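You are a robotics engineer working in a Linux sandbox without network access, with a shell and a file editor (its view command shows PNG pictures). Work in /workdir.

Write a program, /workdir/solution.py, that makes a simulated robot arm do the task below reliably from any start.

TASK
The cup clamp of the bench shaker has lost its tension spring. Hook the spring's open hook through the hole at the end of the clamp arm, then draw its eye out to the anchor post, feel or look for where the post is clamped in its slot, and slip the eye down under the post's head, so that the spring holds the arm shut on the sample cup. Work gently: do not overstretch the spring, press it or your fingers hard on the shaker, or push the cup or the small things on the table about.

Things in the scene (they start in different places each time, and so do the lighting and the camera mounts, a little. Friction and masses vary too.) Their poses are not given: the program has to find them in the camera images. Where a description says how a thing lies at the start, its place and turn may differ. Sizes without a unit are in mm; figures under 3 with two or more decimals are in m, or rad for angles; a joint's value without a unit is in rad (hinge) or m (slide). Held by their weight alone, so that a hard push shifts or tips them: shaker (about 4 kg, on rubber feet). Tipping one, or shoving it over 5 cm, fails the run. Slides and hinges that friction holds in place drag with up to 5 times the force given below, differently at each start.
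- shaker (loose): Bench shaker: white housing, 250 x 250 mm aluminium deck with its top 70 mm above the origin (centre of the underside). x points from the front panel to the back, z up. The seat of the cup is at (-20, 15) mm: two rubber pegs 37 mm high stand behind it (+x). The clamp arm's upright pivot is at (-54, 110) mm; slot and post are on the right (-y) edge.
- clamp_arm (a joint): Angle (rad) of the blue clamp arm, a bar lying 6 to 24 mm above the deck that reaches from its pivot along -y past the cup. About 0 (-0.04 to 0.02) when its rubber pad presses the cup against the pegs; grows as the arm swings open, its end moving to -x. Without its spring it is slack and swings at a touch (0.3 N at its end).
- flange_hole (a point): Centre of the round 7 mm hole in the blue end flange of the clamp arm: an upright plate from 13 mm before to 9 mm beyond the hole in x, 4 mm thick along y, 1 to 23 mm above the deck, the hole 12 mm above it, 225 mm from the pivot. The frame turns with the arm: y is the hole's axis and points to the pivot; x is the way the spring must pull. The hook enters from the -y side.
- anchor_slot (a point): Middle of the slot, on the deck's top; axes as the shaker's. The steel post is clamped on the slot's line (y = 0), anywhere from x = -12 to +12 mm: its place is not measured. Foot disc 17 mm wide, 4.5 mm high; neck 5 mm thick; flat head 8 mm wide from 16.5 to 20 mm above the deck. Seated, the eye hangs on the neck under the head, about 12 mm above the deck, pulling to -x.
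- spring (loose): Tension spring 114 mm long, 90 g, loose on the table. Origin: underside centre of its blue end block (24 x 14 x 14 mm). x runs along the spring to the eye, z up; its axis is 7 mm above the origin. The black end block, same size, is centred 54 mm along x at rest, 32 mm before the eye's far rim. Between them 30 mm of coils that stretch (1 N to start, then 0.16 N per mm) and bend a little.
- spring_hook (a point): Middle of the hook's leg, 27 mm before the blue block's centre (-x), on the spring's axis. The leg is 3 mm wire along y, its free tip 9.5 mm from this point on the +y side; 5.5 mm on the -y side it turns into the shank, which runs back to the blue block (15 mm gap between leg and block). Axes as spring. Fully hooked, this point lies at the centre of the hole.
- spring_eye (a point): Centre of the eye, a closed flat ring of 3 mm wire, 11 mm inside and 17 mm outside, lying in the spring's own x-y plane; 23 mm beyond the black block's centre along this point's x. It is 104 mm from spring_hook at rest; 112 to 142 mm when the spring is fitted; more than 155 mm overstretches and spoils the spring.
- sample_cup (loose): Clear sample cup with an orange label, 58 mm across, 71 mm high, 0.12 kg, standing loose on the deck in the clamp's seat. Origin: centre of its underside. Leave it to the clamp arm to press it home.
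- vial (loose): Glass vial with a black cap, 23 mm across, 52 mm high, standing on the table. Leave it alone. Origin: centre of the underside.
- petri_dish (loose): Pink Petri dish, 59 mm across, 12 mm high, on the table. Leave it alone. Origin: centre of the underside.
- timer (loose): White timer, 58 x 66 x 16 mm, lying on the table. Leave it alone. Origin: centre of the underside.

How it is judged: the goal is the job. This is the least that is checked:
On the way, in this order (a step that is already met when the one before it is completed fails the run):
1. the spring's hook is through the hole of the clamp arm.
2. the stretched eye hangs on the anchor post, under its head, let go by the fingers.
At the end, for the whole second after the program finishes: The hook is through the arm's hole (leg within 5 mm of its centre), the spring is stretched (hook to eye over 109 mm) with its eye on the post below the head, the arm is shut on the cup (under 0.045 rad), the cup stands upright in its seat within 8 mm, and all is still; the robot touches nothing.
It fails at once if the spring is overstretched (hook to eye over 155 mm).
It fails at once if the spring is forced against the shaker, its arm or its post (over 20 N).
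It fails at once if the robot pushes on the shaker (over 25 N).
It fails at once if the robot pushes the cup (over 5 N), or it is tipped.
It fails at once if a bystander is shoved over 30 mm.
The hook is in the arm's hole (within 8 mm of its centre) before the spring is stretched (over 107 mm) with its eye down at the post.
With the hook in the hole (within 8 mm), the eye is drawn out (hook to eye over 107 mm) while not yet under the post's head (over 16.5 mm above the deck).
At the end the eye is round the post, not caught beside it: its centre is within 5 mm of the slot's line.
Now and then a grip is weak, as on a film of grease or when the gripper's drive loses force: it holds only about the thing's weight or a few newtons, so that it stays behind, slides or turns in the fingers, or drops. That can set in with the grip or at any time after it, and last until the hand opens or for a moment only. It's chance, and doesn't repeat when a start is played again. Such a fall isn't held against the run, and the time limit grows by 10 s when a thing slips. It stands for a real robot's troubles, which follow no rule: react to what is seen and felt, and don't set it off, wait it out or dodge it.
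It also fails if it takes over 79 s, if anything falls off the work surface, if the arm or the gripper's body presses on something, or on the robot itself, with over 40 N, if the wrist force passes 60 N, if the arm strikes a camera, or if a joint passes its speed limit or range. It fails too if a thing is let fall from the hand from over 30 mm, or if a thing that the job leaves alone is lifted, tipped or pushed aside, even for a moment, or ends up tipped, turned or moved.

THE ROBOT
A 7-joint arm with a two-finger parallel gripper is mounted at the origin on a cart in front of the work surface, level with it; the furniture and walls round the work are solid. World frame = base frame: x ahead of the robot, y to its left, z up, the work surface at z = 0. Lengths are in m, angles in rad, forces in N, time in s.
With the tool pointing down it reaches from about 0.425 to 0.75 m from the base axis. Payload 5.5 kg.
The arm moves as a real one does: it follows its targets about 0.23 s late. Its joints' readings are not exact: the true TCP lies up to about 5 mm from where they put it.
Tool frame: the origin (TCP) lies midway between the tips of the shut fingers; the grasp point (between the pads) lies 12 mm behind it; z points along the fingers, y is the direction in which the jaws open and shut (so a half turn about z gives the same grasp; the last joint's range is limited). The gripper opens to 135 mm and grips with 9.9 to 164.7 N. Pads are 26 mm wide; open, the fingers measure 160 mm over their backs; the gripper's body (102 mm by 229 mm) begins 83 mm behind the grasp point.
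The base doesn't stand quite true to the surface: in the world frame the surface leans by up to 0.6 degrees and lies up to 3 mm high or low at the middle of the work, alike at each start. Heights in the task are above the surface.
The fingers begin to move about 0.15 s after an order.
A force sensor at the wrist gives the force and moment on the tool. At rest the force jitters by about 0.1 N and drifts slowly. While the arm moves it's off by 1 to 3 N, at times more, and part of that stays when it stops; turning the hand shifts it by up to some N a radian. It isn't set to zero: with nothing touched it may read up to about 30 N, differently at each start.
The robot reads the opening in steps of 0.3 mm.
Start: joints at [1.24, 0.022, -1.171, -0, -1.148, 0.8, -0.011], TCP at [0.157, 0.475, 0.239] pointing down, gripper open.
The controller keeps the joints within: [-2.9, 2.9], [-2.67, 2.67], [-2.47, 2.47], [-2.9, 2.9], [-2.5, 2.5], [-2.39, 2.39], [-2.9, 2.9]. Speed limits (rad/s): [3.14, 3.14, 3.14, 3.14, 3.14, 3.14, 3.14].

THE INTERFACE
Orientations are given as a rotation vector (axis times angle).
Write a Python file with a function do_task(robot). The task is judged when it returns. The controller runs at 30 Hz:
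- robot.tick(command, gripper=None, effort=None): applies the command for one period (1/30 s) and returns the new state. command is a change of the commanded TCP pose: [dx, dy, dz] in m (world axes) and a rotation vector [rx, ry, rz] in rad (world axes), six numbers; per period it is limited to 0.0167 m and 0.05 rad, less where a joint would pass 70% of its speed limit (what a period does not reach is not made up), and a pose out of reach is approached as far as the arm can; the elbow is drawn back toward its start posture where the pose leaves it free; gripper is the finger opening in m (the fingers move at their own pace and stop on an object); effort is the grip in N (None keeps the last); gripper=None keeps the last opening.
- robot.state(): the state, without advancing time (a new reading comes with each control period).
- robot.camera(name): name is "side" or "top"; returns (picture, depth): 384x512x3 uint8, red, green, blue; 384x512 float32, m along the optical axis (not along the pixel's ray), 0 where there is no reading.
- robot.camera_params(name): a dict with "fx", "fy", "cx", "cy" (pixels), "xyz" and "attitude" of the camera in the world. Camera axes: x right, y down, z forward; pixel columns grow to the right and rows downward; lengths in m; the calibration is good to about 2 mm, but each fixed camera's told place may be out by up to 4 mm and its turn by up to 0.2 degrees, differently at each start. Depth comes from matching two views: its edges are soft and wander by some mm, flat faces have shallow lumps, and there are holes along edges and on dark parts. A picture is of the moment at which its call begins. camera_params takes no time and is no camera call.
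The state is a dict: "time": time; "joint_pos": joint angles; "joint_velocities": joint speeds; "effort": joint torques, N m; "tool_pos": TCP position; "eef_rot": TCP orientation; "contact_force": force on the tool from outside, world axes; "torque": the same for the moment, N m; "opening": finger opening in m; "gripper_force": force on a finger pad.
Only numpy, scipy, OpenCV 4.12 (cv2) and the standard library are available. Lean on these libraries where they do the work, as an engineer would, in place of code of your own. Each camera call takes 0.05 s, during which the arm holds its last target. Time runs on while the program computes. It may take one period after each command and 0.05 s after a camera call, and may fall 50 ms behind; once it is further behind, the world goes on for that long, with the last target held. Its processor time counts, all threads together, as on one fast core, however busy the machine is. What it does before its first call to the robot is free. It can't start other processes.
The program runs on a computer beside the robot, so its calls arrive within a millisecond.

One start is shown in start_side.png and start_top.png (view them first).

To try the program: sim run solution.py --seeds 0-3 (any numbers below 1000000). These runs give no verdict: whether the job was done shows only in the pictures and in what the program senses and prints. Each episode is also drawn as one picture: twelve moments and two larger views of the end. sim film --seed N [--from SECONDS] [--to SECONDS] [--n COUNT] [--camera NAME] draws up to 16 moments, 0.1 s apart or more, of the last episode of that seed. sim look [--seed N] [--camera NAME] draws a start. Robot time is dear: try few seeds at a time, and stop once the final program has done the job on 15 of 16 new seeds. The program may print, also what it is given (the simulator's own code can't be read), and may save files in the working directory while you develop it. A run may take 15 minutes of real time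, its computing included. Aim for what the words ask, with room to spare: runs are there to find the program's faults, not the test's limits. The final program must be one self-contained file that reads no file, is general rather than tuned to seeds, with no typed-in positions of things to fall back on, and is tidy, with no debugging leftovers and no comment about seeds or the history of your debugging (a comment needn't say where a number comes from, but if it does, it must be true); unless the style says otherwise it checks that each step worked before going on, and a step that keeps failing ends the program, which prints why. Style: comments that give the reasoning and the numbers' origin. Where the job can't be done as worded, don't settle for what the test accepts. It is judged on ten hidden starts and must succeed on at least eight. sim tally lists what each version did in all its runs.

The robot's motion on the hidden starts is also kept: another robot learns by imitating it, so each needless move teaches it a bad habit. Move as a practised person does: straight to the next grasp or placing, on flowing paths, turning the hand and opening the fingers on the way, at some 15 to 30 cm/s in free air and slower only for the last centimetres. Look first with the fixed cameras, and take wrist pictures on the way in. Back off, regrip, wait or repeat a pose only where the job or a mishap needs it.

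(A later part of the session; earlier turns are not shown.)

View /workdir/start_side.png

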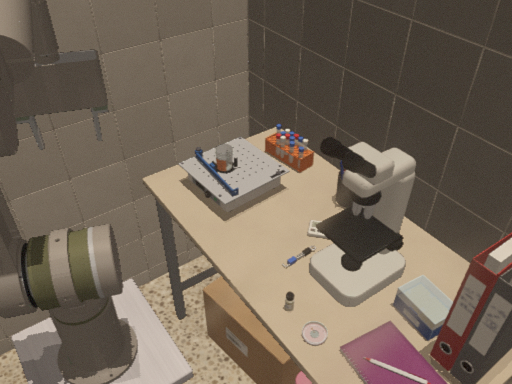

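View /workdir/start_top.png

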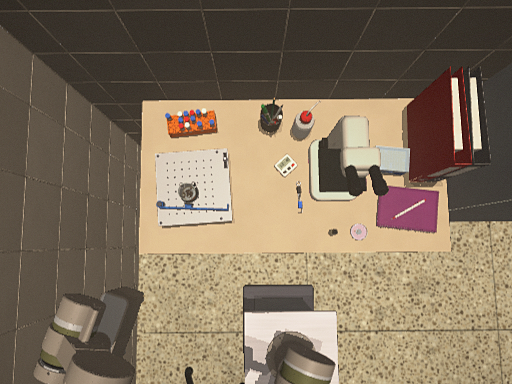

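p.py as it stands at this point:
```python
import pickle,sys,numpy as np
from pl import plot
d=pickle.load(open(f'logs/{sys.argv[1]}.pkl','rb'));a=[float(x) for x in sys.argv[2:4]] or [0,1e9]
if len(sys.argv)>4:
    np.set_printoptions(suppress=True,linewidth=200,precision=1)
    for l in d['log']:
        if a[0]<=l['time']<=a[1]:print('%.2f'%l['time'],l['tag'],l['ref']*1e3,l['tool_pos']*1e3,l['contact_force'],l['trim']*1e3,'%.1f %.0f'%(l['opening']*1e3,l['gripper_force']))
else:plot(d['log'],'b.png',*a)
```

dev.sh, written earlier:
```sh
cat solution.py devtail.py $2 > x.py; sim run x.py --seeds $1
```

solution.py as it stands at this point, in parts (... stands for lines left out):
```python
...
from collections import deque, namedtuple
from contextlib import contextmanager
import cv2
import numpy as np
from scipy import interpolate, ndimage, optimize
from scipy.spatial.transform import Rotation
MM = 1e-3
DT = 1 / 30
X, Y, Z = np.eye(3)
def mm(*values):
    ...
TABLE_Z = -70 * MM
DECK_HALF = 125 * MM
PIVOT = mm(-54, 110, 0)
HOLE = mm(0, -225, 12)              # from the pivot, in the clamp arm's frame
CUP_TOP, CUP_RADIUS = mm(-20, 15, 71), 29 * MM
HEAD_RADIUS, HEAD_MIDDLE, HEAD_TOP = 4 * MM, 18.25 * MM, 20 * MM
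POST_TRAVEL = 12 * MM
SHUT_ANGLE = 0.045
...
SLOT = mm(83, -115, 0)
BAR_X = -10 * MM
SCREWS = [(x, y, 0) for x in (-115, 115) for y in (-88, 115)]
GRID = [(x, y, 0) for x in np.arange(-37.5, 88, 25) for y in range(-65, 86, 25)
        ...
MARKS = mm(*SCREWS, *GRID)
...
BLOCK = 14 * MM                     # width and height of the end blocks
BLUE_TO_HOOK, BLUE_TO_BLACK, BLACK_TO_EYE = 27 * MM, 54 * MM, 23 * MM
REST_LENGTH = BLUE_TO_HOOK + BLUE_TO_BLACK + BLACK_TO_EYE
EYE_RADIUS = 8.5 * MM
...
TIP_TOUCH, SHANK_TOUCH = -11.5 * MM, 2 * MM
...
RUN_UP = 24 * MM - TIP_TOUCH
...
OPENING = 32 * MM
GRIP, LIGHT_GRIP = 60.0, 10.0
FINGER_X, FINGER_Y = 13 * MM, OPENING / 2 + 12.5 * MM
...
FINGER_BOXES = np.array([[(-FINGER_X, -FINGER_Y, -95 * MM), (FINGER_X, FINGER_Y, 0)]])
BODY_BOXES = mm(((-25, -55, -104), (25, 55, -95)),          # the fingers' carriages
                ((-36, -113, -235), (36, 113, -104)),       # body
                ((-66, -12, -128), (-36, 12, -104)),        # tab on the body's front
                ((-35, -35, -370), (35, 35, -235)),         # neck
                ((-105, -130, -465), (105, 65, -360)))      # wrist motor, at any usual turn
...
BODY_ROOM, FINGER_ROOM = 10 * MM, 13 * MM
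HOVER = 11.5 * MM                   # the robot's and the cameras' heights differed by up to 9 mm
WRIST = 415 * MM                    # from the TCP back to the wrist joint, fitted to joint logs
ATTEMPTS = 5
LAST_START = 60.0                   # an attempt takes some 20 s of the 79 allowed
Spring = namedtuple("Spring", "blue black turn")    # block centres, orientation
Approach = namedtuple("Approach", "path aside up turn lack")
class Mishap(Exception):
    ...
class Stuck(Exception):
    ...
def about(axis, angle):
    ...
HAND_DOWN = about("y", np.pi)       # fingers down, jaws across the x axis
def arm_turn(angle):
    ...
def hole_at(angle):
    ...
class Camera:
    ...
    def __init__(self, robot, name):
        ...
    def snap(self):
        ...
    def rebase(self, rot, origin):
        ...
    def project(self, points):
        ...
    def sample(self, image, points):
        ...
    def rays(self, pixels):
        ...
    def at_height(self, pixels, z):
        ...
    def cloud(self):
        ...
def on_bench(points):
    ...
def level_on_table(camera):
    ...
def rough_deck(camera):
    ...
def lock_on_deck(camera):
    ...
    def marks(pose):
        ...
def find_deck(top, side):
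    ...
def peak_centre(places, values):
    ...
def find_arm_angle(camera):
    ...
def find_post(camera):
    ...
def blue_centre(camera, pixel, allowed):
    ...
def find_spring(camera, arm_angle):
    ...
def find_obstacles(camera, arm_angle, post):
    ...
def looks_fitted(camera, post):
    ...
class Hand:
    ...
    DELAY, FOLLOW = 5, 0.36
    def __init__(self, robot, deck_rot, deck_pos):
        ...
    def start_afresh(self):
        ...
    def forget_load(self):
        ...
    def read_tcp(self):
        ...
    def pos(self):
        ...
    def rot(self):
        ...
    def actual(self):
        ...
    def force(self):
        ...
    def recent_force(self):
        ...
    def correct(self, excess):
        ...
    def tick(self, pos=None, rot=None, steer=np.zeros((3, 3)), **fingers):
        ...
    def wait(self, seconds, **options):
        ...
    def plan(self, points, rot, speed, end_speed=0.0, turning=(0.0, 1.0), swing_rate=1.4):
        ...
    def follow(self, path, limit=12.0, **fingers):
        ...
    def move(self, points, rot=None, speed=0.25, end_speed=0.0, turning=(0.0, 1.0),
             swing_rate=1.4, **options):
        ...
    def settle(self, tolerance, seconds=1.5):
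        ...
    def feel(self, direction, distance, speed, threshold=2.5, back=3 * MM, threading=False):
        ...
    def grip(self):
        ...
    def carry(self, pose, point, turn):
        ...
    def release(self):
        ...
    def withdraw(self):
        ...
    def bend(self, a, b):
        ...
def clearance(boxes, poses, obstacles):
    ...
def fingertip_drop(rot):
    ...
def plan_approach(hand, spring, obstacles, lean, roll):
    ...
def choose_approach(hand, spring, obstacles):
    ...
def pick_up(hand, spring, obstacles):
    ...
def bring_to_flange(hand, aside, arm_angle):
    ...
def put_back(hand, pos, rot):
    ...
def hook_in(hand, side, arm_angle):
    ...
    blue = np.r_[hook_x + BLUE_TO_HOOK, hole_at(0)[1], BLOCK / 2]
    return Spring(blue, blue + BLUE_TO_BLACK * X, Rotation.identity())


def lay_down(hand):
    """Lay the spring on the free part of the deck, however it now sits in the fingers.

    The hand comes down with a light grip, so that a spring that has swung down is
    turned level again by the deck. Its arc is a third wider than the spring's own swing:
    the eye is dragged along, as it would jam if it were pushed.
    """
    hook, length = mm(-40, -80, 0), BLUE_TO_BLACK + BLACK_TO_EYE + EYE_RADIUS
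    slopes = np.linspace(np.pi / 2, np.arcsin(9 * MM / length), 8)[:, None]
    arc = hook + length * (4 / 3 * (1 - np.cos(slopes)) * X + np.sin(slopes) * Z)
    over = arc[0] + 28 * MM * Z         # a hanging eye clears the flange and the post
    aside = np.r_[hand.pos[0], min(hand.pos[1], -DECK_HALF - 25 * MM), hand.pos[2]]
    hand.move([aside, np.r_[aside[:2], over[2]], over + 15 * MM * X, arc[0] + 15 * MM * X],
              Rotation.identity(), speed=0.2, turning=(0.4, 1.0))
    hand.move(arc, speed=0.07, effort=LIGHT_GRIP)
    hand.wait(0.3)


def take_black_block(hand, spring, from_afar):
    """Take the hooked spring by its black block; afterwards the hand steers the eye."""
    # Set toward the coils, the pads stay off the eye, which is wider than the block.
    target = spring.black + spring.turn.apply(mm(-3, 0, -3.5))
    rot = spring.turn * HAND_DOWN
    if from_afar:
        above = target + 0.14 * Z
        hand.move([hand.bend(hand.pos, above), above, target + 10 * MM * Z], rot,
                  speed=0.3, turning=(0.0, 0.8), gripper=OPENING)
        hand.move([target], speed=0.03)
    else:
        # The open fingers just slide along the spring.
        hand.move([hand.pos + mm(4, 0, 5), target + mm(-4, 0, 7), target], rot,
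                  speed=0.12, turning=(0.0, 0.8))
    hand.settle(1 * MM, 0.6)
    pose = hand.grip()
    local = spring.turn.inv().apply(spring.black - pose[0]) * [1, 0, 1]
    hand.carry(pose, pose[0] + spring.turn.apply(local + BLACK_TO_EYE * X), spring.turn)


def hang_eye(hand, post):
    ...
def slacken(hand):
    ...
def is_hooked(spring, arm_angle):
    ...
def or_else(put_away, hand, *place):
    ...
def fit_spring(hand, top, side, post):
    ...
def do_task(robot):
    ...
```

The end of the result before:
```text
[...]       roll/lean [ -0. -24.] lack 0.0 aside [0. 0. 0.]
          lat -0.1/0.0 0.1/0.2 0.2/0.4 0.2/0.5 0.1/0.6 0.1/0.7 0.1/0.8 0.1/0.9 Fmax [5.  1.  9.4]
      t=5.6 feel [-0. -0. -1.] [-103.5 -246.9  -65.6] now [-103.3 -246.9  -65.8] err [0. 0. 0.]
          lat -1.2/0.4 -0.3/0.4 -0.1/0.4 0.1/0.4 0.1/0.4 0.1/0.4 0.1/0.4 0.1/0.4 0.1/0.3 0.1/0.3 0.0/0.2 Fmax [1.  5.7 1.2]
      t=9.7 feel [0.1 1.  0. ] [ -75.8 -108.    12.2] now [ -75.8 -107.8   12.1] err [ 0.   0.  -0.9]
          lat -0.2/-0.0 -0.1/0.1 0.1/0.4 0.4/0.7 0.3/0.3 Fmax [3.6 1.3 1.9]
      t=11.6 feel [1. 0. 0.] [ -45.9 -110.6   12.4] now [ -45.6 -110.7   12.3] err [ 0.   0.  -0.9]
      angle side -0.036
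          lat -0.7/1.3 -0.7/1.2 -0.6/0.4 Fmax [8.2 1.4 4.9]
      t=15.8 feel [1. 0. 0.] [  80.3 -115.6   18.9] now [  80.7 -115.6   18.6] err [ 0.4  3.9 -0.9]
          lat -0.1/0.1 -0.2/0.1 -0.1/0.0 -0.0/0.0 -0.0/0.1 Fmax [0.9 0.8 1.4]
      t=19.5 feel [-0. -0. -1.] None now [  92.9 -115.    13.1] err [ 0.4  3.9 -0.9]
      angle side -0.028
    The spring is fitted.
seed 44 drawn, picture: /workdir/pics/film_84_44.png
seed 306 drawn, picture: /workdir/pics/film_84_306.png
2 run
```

```bash
cd /workdir && python3 p.py 678666 9.3 11.9 t | awk 'NR%2==0'; sim tally | tail -4;  sim film --seed 303 --from 9.6 --to 12.6 --n 16; python3 - <<'E'
import cv2,numpy as np,glob,os
im=cv2.imread(max(glob.glob('pics/part_*_303.png'),key=os.path.getmtime));T=[]
for k in range(16):
    r,c=divmod(k,4);T.append(cv2.resize(im[r*225+55:r*225+135,c*300+90:c*300+170],(320,320),interpolation=cv2.INTER_CUBIC))
cv2.imwrite('z.png',np.vstack([np.hstack(T[i:i+4]) for i in (0,4,8,12)]))
E
```

View /workdir/z.png

```text
9.33 _loose [ -91.6 -130.6   12.1] [ -92.  -126.    11.8] [-4.4 -3.3  3. ] [ 0.5  0.4 -0.4] 14.0 12
9.40 _loose [ -91.6 -134.2   12.9] [ -92.1 -126.    11.8] [-4.2 -3.3  3. ] [ 0.6  0.1 -0.3] 14.0 12
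9.47 _loose [ -91.6 -139.1   16. ] [ -91.9 -126.1   11.9] [-5.  -0.6  2. ] [ 0.6 -0.5 -0.3] 14.0 12
9.53 _loose [ -91.6 -143.7   22.4] [ -91.  -127.3   12.1] [-6.   4.1  0.6] [ 0.2 -0.1 -0.4] 14.0 12
9.60 _loose [ -91.6 -147.1   31.9] [ -89.1 -129.8   14.5] [-4.   4.   0.9] [ 0.2 -0.1 -0.4] 14.0 12
9.67 _loose [ -91.6 -149.1   44. ] [ -88.7 -133.8   18. ] [-2.6  3.6  1.7] [ 0.2 -0.1 -0.4] 14.0 12
9.73 _loose [ -91.6 -149.9   57. ] [ -91.3 -139.3   22.1] [-4.4  2.8 -0.4] [ 0.2 -0.1 -0.4] 14.0 12
9.80 _loose [ -91.1 -149.8   70.1] [ -93.  -143.6   29.9] [-3.5  2.7 -1.4] [ 0.2 -0.1 -0.4] 14.0 12
9.87 _loose [ -87.3 -148.3   82.5] [ -92.6 -145.8   40.8] [-3.3  2.8  0.9] [ 0.2 -0.1 -0.4] 14.0 12
9.93 _loose [ -79.8 -145.4   92.8] [ -91.2 -146.8   52.9] [-5.6  2.7  1. ] [ 0.2 -0.1 -0.4] 14.0 12
10.00 _loose [ -69.9 -141.6  100.3] [ -88.7 -146.7   66. ] [-5.2  3.9  1.3] [ 0.2 -0.1 -0.4] 14.0 12
10.07 _loose [ -58.7 -137.2  105.5] [ -84.  -145.3   79.3] [-5.1  3.7  3.9] [ 0.2 -0.1 -0.4] 14.0 12
10.13 _loose [ -46.9 -132.7  109. ] [ -79.3 -144.    89.6] [-6.   3.4  2.7] [ 0.2 -0.1 -0.4] 14.0 12
10.20 _loose [ -35.  -128.1  111.3] [ -72.1 -141.5   97.6] [-6.5  2.6  2.1] [ 0.2 -0.1 -0.4] 14.0 12
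10.27 _loose [ -23.  -123.4  112.7] [ -62.4 -137.8  104. ] [-4.7  3.3  1.1] [ 0.2 -0.1 -0.4] 14.0 12
10.33 _loose [ -11.1 -118.8  113.3] [ -51.8 -133.7  108.8] [-4.2  3.7  1.1] [ 0.2 -0.1 -0.4] 14.0 12
10.40 _loose [   0.7 -114.2  113.5] [ -40.7 -129.5  112.3] [-5.2  4.4  2.1] [ 0.2 -0.1 -0.4] 14.0 12
10.47 _loose [  12.6 -109.6  113.3] [ -29.3 -125.1  114.6] [-4.8  3.6  2.4] [ 0.2 -0.1 -0.4] 14.0 12
10.53 _loose [  24.3 -105.1  112.8] [ -17.7 -120.6  116.2] [-4.2  4.1  1.5] [ 0.2 -0.1 -0.4] 14.0 12
10.60 _loose [  36.1 -100.5  112. ] [  -6.  -116.2  117.1] [-3.2  4.   2.3] [ 0.2 -0.1 -0.4] 14.0 12
10.67 _loose [ 47.9 -95.9 110.5] [   5.8 -111.6  117.4] [-4.1  3.6  0.9] [ 0.2 -0.1 -0.4] 14.0 12
10.73 _loose [ 59.7 -91.4 108.3] [  17.6 -107.   117.3] [-3.5  1.8  2. ] [ 0.2 -0.1 -0.4] 14.0 12
10.80 _loose [ 70.6 -87.1 105.1] [  29.4 -102.4  116.6] [-4.4  1.4  1.2] [ 0.2 -0.1 -0.4] 14.0 12
10.87 _loose [ 79.2 -83.8 100.9] [ 41.1 -97.9 115.3] [-3.7  2.9  1.9] [ 0.2 -0.1 -0.4] 14.0 12
10.93 _loose [ 85.1 -81.5  95.9] [ 52.4 -93.6 113.2] [-2.8  4.   1.6] [ 0.2 -0.1 -0.4] 14.0 12
11.00 _loose [ 88.1 -80.4  90.9] [ 62.4 -89.7 110.1] [-2.9  4.3  3.2] [ 0.2 -0.1 -0.4] 14.0 12
11.07 _loose [ 88.9 -80.   87.2] [ 70.6 -86.6 106.2] [-3.1  3.8  1.8] [ 0.2 -0.1 -0.4] 14.0 12
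11.13 _loose [ 89.  -80.   85.5] [ 76.7 -84.2 101.9] [-3.6  4.   2. ] [ 0.2 -0.1 -0.4] 14.0 12
11.20 _loose [ 87.1 -80.   85.5] [ 81.2 -82.5  97.3] [-2.5  4.   1.3] [ 0.2 -0.1 -0.4] 14.0 10
11.27 _loose [ 83.2 -80.   85.5] [ 83.9 -81.4  93.3] [-3.8  3.9  1. ] [ 0.2 -0.1 -0.4] 14.0 10
11.33 _loose [ 78.6 -80.   85.4] [ 84.3 -81.3  90.9] [-4.   3.6  0.4] [ 0.2 -0.1 -0.4] 14.0 10
11.40 _loose [ 73.9 -80.   85.2] [ 84.2 -81.3  90.8] [-3.2  4.2  4.8] [ 0.2 -0.1 -0.4] 14.0 10
11.47 _loose [ 82.8 -81.6  93.5] [ 82.9 -81.9  88.5] [-6.2  4.3 15.7] [ 0.2 -0.1 -0.4] 14.0 10
11.53 _loose [ 82.8 -81.6  93.5] [ 82.2 -82.   87.9] [-6.8  4.5 11.7] [ 0.2 -0.1 -0.4] 14.0 10
11.60 _loose [ 82.8 -81.6  93.5] [ 82.1 -82.1  87.9] [-6.   4.2 11.9] [ 0.2 -0.1 -0.4] 14.0 10
11.67 _loose [ 82.8 -81.6  93.5] [ 82.7 -81.8  88.7] [-3.9  3.9  3.1] [ 0.2 -0.1 -0.4] 14.0 10
11.73 _loose [ 82.8 -81.6  93.5] [ 83.6 -81.4  90. ] [-4.5  3.8  1.6] [ 0.2 -0.1 -0.4] 14.0 10
11.80 _loose [114.  -81.6  86.5] [115.5 -81.1  84.6] [-4.   3.2  1.9] [ 0.2 -0.1 -0.4] 14.0 10
11.87 _loose [114.  -81.6  86.5] [115.2 -81.3  85.7] [-3.7  3.7  1.7] [ 0.2 -0.1 -0.4] 14.0 10
version 22, x.py: 1 runs, on seeds 303; peak wrist force 15 N, highest fall 63 mm, largest shift of a thing to be left alone 0 mm
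version 23, x.py: 1 runs, on seeds 303; peak wrist force 14 N, highest fall 68 mm, largest shift of a thing to be left alone 0 mm
version 24, x.py: 2 runs, on seeds 44,306; peak wrist force 12 N, highest fall 0 mm, largest shift of a thing to be left alone 0 mm
The program as it stands hasn't run.
picture: /workdir/pics/part_3_303.png
```

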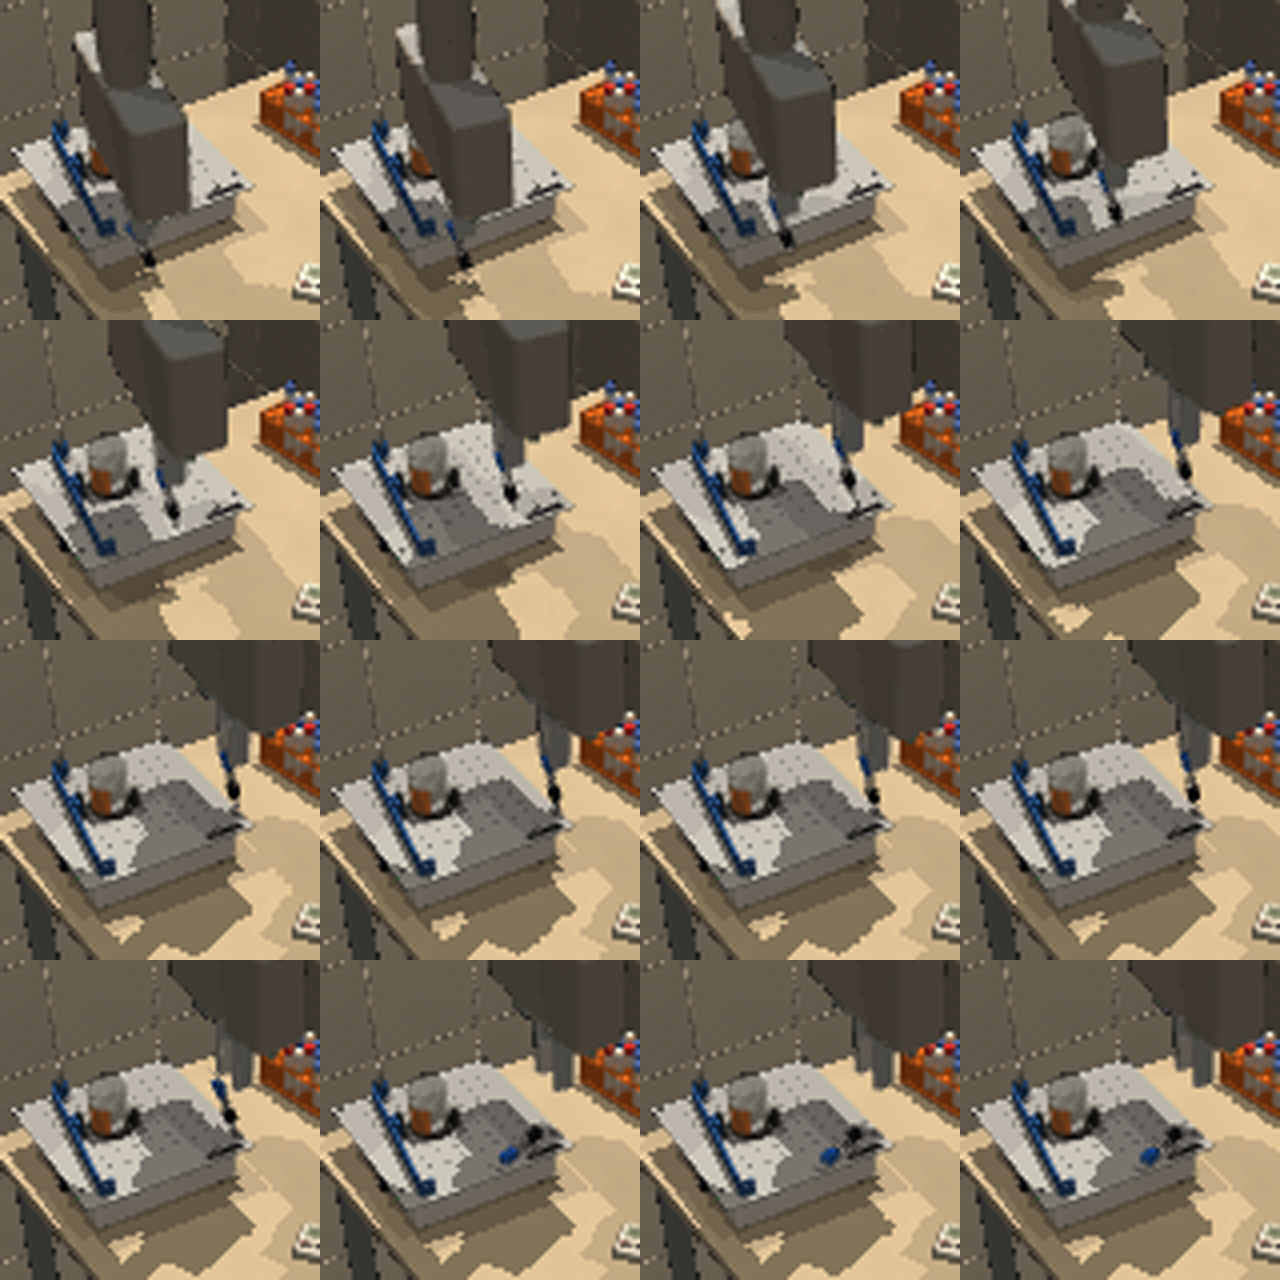

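```bash
cd /workdir && python3 - <<'E'
s=open('solution.py').read()
old=s[s.index("    The hand comes down with a light grip"):s.index("def take_black_block")]
s=s.replace(old,'''    The hand comes down with a light grip, so that a spring that has swung down is turned
    level again by the deck. The eye would jam if it were set down end-on or pushed along,
    so the hand starts leaning back, and its arc is half as wide again as the spring's swing.
    """
    hook, length = mm(-40, -80, 0), BLUE_TO_BLACK + BLACK_TO_EYE + EYE_RADIUS
    slopes = np.linspace(np.pi / 2, np.arcsin(9 * MM / length), 8)[:, None]
    arc = hook + length * (1.5 * (1 - np.cos(slopes)) * X + np.sin(slopes) * Z)
    over = arc[0] + 28 * MM * Z         # a hanging eye clears the flange and the post
    aside = np.r_[hand.pos[0], min(hand.pos[1], -DECK_HALF - 25 * MM), hand.pos[2]]
    lean = np.clip(np.radians(44) - np.arccos(hand.tcp_rot.apply(-Z)[2] - 1e-9), 0, np.radians(24))
    hand.move([aside, np.r_[aside[:2], over[2]], over, arc[0] + 4 * MM * Z], about("y", -lean),
              speed=0.2, turning=(0.4, 1.0))
    hand.move(arc[1:], Rotation.identity(), speed=0.07, turning=(0.55, 1.0), effort=LIGHT_GRIP)
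    hand.wait(0.3)


''')
open('solution.py','w').write(s)
E
awk 'length>100{print FNR": "length}' solution.py
sh dev.sh 303,44 e1.py; sim tally | tail -2;python3 p.py 678666 11 14 t | awk 'NR%3==0'
```

```text
seed 303: ran (37.99 s, 0.11 s of it while the program computed)
  peaks (forces smoothed over 0.04 s; joint_speed as a share of its limit): {'wrist_N': 13.46, 'joint_speed': 0.32}
  printed:
      log 678666
      post 73.6
      angle top 0.156
      spring [ -23.1 -262.3  -63. ] [  28.7 -247.1  -63. ] yaw 16
      roll/lean [0. 0.] lack 0.0 aside [0. 0. 0.]
          lat 0.3/-0.1 0.2/0.1 0.2/0.1 0.2/0.1 0.1/0.1 0.2/0.1 0.1/0.1 0.2/0.1 0.1/0.0 0.1/0.0 Fmax [ 3.7  1.  13.7]
      t=5.4 feel [-0. -0. -1.] [ -19.2 -261.1  -72.6] now [ -19.1 -261.1  -72.6] err [0. 0. 0.]
          lat -0.6/1.9 Fmax [2.4 3.1 6.7]
      t=7.7 feel [0.2 1.  0. ] [ -94.8 -145.    13.9] now [ -94.8 -143.4   13.4] err [ 0.   0.  -2.6]
    Attempt 1, at 12.4 s: the hook's tip missed the hole.
      angle top 0.156
      spring [-10.  -81.5   7. ] [ 44.  -83.4   7. ] yaw -2
      roll/lean [0. 0.] lack 0.0 aside [0. 0. 0.]
          lat 0.2/-0.4 0.1/-0.0 0.1/0.2 0.1/0.2 0.0/0.2 0.1/0.2 0.0/0.2 Fmax [ 1.9  1.3 11.3]
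      t=21.6 feel [-0. -0. -1.] [ -6.  -81.5   0.8] now [ -6.  -81.5   0.8] err [ 0.   0.  -2.6]
          lat 0.4/3.4 -1.3/-0.2 -1.6/-1.8 0.5/-0.3 0.6/0.4 0.1/0.6 -0.2/0.6 -0.2/0.6 -0.3/0.5 0.3/0.5 0.3/0.5 Fmax [1.2 6.9 2.6]
      t=25.8 feel [0.2 1.  0. ] [ -88.1 -108.5   12.4] now [ -88.9 -108.    12.3] err [ 0.   0.  -1.8]
          lat -0.1/0.4 -0.2/0.3 -0.2/0.4 -0.3/0.3 Fmax [3.3 1.3 0.8]
      t=27.7 feel [1. 0. 0.] [ -49.7 -113.3   12.4] now [ -49.1 -113.4   12.2] err [ 0.   0.  -1.8]
      angle side -0.013
          lat -0.2/0.1 -0.5/0.1 -0.0/0.5 1.8/0.3 Fmax [10.9  1.7  5.2]
      t=31.7 feel [1. 0. 0.] [  61.3 -113.2   18.6] now [  61.6 -113.2   18.2] err [ 0.3  1.8 -1.8]
          lat 0.2/-0.9 -0.5/-0.1 -0.5/0.3 -0.4/0.4 Fmax [0.5 1.1 1. ]
      t=35.2 feel [-0. -0. -1.] None now [  73.4 -114.6   13.1] err [ 0.3  1.8 -1.8]
      angle side -0.017
    The spring is fitted.
seed 44: ran (39.34 s, 0.16 s of it while the program computed)
  peaks (forces smoothed over 0.04 s; joint_speed as a share of its limit): {'wrist_N': 13.22, 'joint_speed': 0.19}
  printed:
      log 056322
      post 92.3
      angle top 0.1
      spring [-113.1 -244.8  -63. ] [ -61.6 -260.8  -63. ] yaw -17
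      roll/lean [ -0. -24.] lack 0.0 aside [0. 0. 0.]
          lat -0.1/0.0 0.1/0.2 0.2/0.4 0.2/0.5 0.1/0.6 0.1/0.7 0.1/0.8 0.1/0.9 Fmax [5.3 0.7 9.1]
      t=5.7 feel [-0. -0. -1.] [-103.5 -246.9  -65.6] now [-103.3 -246.9  -65.8] err [0. 0. 0.]
          lat -1.2/0.4 -0.3/0.4 -0.1/0.4 0.1/0.4 0.1/0.4 0.1/0.4 Fmax [0.6 5.3 0.9]
      t=8.9 feel [0.1 1.  0. ] [ -77.5 -125.5   12.4] now [ -77.5 -125.1   12.3] err [ 0.   0.  -0.9]
    Attempt 1, at 13.5 s: the hook's tip missed the hole.
      angle top 0.1
      spring [-13.1 -82.7   7. ] [ 40.9 -81.4   7. ] yaw 1
      roll/lean [0. 0.] lack 0.0 aside [0. 0. 0.]
          lat 0.2/-0.1 0.2/-0.2 0.0/0.5 0.1/0.4 -0.0/0.5 -0.0/0.5 Fmax [1.6 1.3 9.4]
      t=23.0 feel [-0. -0. -1.] [ -9.1 -82.2   2.3] now [ -9.1 -82.2   2.2] err [ 0.   0.  -0.9]
          lat 0.8/4.7 0.4/2.2 -0.2/0.5 -0.7/-0.6 -1.4/-1.8 -0.7/-1.5 1.2/-0.2 1.9/0.2 0.5/0.4 0.3/0.4 0.2/0.4 0.2/0.4 0.1/0.4 -0.2/0.3 Fmax [ 0.8 10.2  1.3]
      t=27.7 feel [0.1 1.  0. ] [ -75.8 -107.7   12.3] now [ -76.  -107.6   12.3] err [0.  0.  1.4]
          lat -1.1/0.3 -1.3/0.2 -0.8/0.3 -0.4/0.3 -0.3/0.1 Fmax [4.4 1.8 1.7]
      t=29.6 feel [1. 0. 0.] [ -47.4 -111.    12.2] now [ -46.8 -111.    12.1] err [0.  0.  1.4]
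      angle side -0.026
          lat -0.5/1.5 -0.3/0.8 Fmax [9.2 0.7 6.1]
      t=33.5 feel [1. 0. 0.] [  79.3 -115.2   18.8] now [  79.6 -115.3   18.4] err [0.4 4.1 1.4]
          lat 0.3/0.2 0.2/0.1 -0.4/-0.0 -0.2/0.0 -0.1/-0.0 Fmax [1.1 1.1 1.2]
      t=36.5 feel [-0. -0. -1.] None now [  91.8 -115.    13.2] err [0.4 4.1 1.4]
      angle side -0.028
    The spring is fitted.
seed 44 drawn, picture: /workdir/pics/film_86_44.png
seed 303 drawn, picture: /workdir/pics/film_86_303.png
2 run
version 25, x.py: 2 runs, on seeds 44,303; peak wrist force 14 N, highest fall 0 mm, largest shift of a thing to be left alone 0 mm
The program as it stands hasn't run.
11.07 _loose [ -2.6 -80.   59.7] [ 10.9 -79.7  67.8] [-3.8  4.1  1.8] [-0.1 -0.1  0. ] 14.0 10
11.18 _loose [ -7.9 -80.   55.8] [  5.6 -80.5  64.8] [-4.7  4.8  1.2] [-0.1 -0.1  0. ] 14.0 10
11.28 _loose [-12.9 -80.   51.8] [  2.7 -80.7  63.1] [-4.3  3.1  1.4] [-0.1 -0.1  0. ] 14.0 10
11.38 _loose [-17.4 -80.   47.7] [ -4.4 -78.8  58.5] [-4.   3.6  1.9] [-0.1 -0.1  0. ] 14.0 10
11.47 _loose [-21.5 -80.   43.4] [-11.1 -78.8  53.7] [-4.7  4.3  4. ] [-0.1 -0.1  0. ] 14.0 10
11.57 _loose [-25.3 -80.   38.8] [-15.7 -78.9  49.4] [-5.5  3.2  4.2] [-0.1 -0.1  0. ] 14.0 10
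11.68 _loose [-28.7 -80.   33.9] [-20.2 -79.1  44.9] [-4.4  3.9  3.6] [-0.1 -0.1  0. ] 14.0 10
11.78 _loose [-31.7 -80.   28.5] [-24.6 -79.5  40.1] [-4.1  3.8  4. ] [-0.1 -0.1  0. ] 14.0 10
11.88 _loose [-34.3 -80.   22.8] [-28.9 -80.2  35. ] [-2.9  3.4  2.8] [-0.1 -0.1  0. ] 14.0 10
11.97 _loose [-36.7 -80.   16.6] [-33.  -80.6  29.6] [-4.8  3.1  3.7] [-0.1 -0.1  0. ] 14.0 10
12.07 _loose [-38.7 -80.   10.8] [-36.1 -80.5  24.1] [-5.6  4.3  3.7] [-0.1 -0.1  0. ] 14.0 10
12.18 _loose [-39.3 -80.    9. ] [-38.4 -80.3  18.3] [-4.8  3.3  3.2] [-0.1 -0.1  0. ] 14.0 10
12.28 _loose [-39.3 -80.    9. ] [-39.4 -80.2  13.8] [-4.5  2.3  3.5] [-0.1 -0.1  0. ] 14.0 10
12.38 _loose [-39.3 -80.    9. ] [-39.6 -80.1  11.5] [-4.3  2.4  4.6] [-0.1 -0.1  0. ] 14.0 10
12.47 _loose [ -8.1 -80.    2. ] [ -8.4 -80.1   3.8] [-6.5  1.6 10.3] [-0.1 -0.1  0. ] 14.0 10
12.57 _loose [ -8.1 -80.    2. ] [ -8.4 -80.1   3.7] [-7.1  1.1 12.9] [-0.1 -0.1  0. ] 14.0 10
12.68 _loose [ -8.1 -80.    2. ] [ -8.4 -79.9   3.1] [-4.4  3.7  2.3] [-0.1 -0.1  0. ] 23.4 0
12.78 _loose [ -8.1 -80.    2.4] [ -8.5 -79.9   2.7] [-4.3  3.6  2.6] [-0.1 -0.1  0. ] 31.0 0
12.88 _loose [ -8.1 -80.    4.1] [ -8.5 -80.    2.5] [-4.5  3.4  2.4] [-0.1 -0.1  0. ] 31.8 0
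12.97 _loose [ -8.1 -80.    7.1] [ -8.  -79.6   3.1] [-4.8  3.4  2.7] [-0.1 -0.1  0. ] 32.0 0
13.07 _loose [ -8.1 -80.   11.4] [ -6.9 -79.1   4.8] [-3.9  3.1  1.9] [-0.1 -0.1  0. ] 32.0 0
13.18 _loose [ -8.1 -80.   17. ] [ -6.7 -78.9   7.2] [-4.4  3.7  2.3] [-0.1 -0.1  0. ] 32.0 0
13.28 _loose [ -8.1 -80.   22.2] [ -6.4 -78.7  10.5] [-3.8  3.7  2.8] [-0.1 -0.1  0. ] 32.0 0
13.38 _loose [ -8.1 -80.   26. ] [ -7.6 -79.5  14.2] [-4.   3.6  3.2] [-0.1 -0.1  0. ] 32.0 0
13.47 _loose [ -8.1 -80.   28.6] [ -8.2 -79.9  18.1] [-3.7  4.   2.9] [-0.1 -0.1  0. ] 32.0 0
13.57 _loose [ -8.1 -80.   29.9] [ -8.2 -79.8  22.8] [-4.   3.4  2.3] [-0.1 -0.1  0. ] 32.0 0
13.68 _loose [ -8.1 -80.   32.4] [ -8.  -79.7  26.5] [-4.   3.9  2.1] [-0.1 -0.1  0. ] 32.0 0
13.78 _loose [ -8.3 -79.9  39.7] [ -8.  -79.7  29.3] [-4.2  3.8  2.3] [-0.1 -0.1  0. ] 32.0 0
13.88 _loose [ -8.8 -79.6  52. ] [ -8.2 -79.8  33.6] [-4.5  3.3  1.9] [-0.1 -0.1  0. ] 32.0 0
13.97 _loose [-10.5 -78.7  69.2] [ -8.4 -79.7  41.2] [-4.   3.1  1.1] [-0.1 -0.1  0. ] 32.0 0
```

```bash
cd /workdir && python3 - <<'E'
s=open('solution.py').read()
a="    lean = np.clip(np.radians(44) - np.arccos(hand.tcp_rot.apply(-Z)[2] - 1e-9), 0, np.radians(24))\n"
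assert a in s
s=s.replace(a,"""    # With more than 44 degrees in all, the hand's body would come close to the cup.
    tilt = np.degrees(np.arcsin(np.linalg.norm(hand.tcp_rot.apply(Z)[:2])))
    lean = np.radians(np.clip(44 - tilt, 0, 24))
""").replace("np.arcsin(9 * MM / length)","np.arcsin(11 * MM / length)")
open('solution.py','w').write(s)
E
head -12 chk.py | head -9 > c2.py; cat >> c2.py <<'E'
top,side=S.Camera(r,'top'),S.Camera(r,'side');S.find_deck(top,side);r.k=1;side.snap();print('open arm, hand beside it:',S.find_arm_angle(side))
E
python3 c2.py; sim run solution.py --seeds 400-407 | grep -v drawn
```

```text
open arm, hand beside it: 0.15238187824671887
seed 400: ran (23.09 s, 0.06 s of it while the program computed)
  peaks (forces smoothed over 0.04 s; joint_speed as a share of its limit): {'wrist_N': 12.7, 'joint_speed': 0.31}
  printed:
    The spring is fitted.
seed 401: ran (21.74 s, 0.07 s of it while the program computed)
  peaks (forces smoothed over 0.04 s; joint_speed as a share of its limit): {'wrist_N': 12.16, 'joint_speed': 0.34}
  printed:
    The spring is fitted.
seed 402: ran (21.92 s, 0.19 s of it while the program computed)
  peaks (forces smoothed over 0.04 s; joint_speed as a share of its limit): {'wrist_N': 9.64, 'joint_speed': 0.15}
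  printed:
    The spring is fitted.
seed 403: ran (22.98 s, 0.12 s of it while the program computed)
  peaks (forces smoothed over 0.04 s; joint_speed as a share of its limit): {'wrist_N': 10.35, 'joint_speed': 0.39}
  printed:
    The spring is fitted.
seed 404: ran (22.3 s, 0.07 s of it while the program computed)
  peaks (forces smoothed over 0.04 s; joint_speed as a share of its limit): {'wrist_N': 8.9, 'joint_speed': 0.18}
  printed:
    The spring is fitted.
seed 405: ran (23.7 s, 0.17 s of it while the program computed)
  peaks (forces smoothed over 0.04 s; joint_speed as a share of its limit): {'wrist_N': 12.76, 'joint_speed': 0.23}
  printed:
    The spring is fitted.
seed 406: ran (31.68 s, 0.07 s of it while the program computed)
  peaks (forces smoothed over 0.04 s; joint_speed as a share of its limit): {'wrist_N': 15.53, 'joint_speed': 0.23}
  printed:
    Attempt 1, at 6.5 s: the grip is failing.
    The spring is fitted.
seed 407: ran (44.08 s, 0.11 s of it while the program computed)
  peaks (forces smoothed over 0.04 s; joint_speed as a share of its limit): {'wrist_N': 9.17, 'joint_speed': 0.16}
  printed:
    Attempt 1, at 6.5 s: the grip is failing.
    Attempt 2, at 17.9 s: the grip is failing.
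    The spring is fitted.
8 run
```

```bash
cd /workdir && sim run solution.py --seeds 408-415 | grep -v drawn; sim tally | tail -3; python3 - <<'E'
import cv2,glob,numpy as np
T=[]
for s in range(400,416):
    f=sorted(glob.glob(f'pics/film_*_{s}.png'))[0]
    im=cv2.imread(f)[675:,600:]
    hsv=im.astype(int); b=(hsv[...,0]-hsv[...,2]>45)&(hsv[...,0]>hsv[...,1]+15)
    n,l,st,c=cv2.connectedComponentsWithStats(b.astype(np.uint8))
    st[0,4]=0; st[c[:,0]>420,4]=0
    x,y=c[st[:,4].argmax()].astype(int)
    cr=im[max(y-40,0):y+50,max(x-30,0):x+90]
    cr=cv2.resize(cr,(400,300),interpolation=cv2.INTER_CUBIC);cv2.putText(cr,str(s),(5,20),0,.7,(0,255,255),2);T.append(cr)
cv2.imwrite('ends.png',np.vstack([np.hstack(T[i:i+4]) for i in range(0,16,4)]))
E
```

View /workdir/ends.png

```text
seed 408: ran (22.34 s, 0.07 s of it while the program computed)
  peaks (forces smoothed over 0.04 s; joint_speed as a share of its limit): {'wrist_N': 11.7, 'joint_speed': 0.33}
  printed:
    The spring is fitted.
seed 409: ran (21.03 s, 0.07 s of it while the program computed)
  peaks (forces smoothed over 0.04 s; joint_speed as a share of its limit): {'wrist_N': 11.74, 'joint_speed': 0.16}
  printed:
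    The spring is fitted.
seed 410: ran (21.53 s)
  peaks (forces smoothed over 0.04 s; joint_speed as a share of its limit): {'wrist_N': 10.7, 'joint_speed': 0.41}
  printed:
    The spring is fitted.
seed 411: ran (21.07 s)
  peaks (forces smoothed over 0.04 s; joint_speed as a share of its limit): {'wrist_N': 12.44, 'joint_speed': 0.24}
  printed:
    The spring is fitted.
seed 412: ran (37.47 s, 0.08 s of it while the program computed)
  peaks (forces smoothed over 0.04 s; joint_speed as a share of its limit): {'wrist_N': 14.49, 'joint_speed': 0.19}
  printed:
    Attempt 1, at 12.5 s: the hook's tip missed the hole.
    The spring is fitted.
seed 413: ran (22.17 s, 0.14 s of it while the program computed)
  peaks (forces smoothed over 0.04 s; joint_speed as a share of its limit): {'wrist_N': 12.13, 'joint_speed': 0.48}
  printed:
    The spring is fitted.
seed 414: ran (22.0 s, 0.07 s of it while the program computed)
  peaks (forces smoothed over 0.04 s; joint_speed as a share of its limit): {'wrist_N': 12.93, 'joint_speed': 0.34}
  printed:
    The spring is fitted.
seed 415: ran (21.32 s, 0.05 s of it while the program computed)
  peaks (forces smoothed over 0.04 s; joint_speed as a share of its limit): {'wrist_N': 12.02, 'joint_speed': 0.26}
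  printed:
    The spring is fitted.
8 run
version 24, x.py: 2 runs, on seeds 44,306; peak wrist force 12 N, highest fall 0 mm, largest shift of a thing to be left alone 0 mm
version 25, x.py: 2 runs, on seeds 44,303; peak wrist force 14 N, highest fall 0 mm, largest shift of a thing to be left alone 0 mm
version 26, solution.py as it stands: 16 runs, on seeds 400-415; peak wrist force 16 N, highest fall 0 mm, largest shift of a thing to be left alone 0 mm
```

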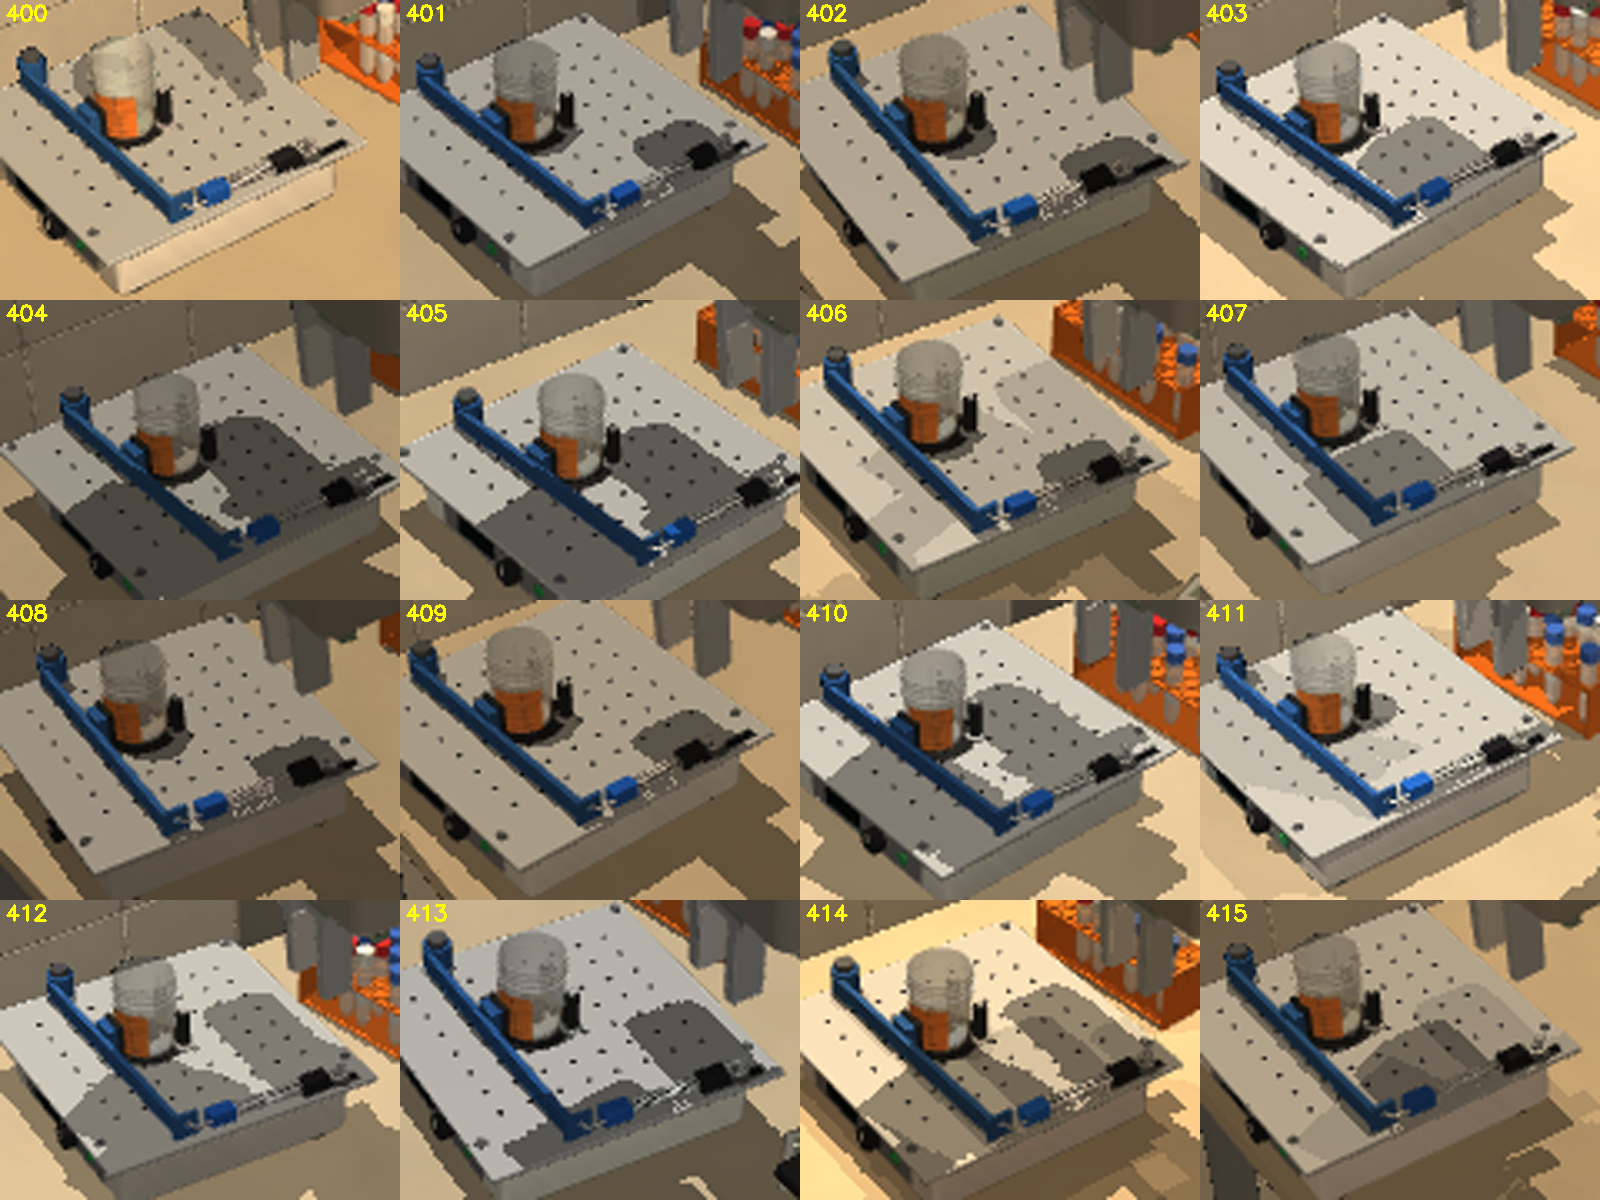

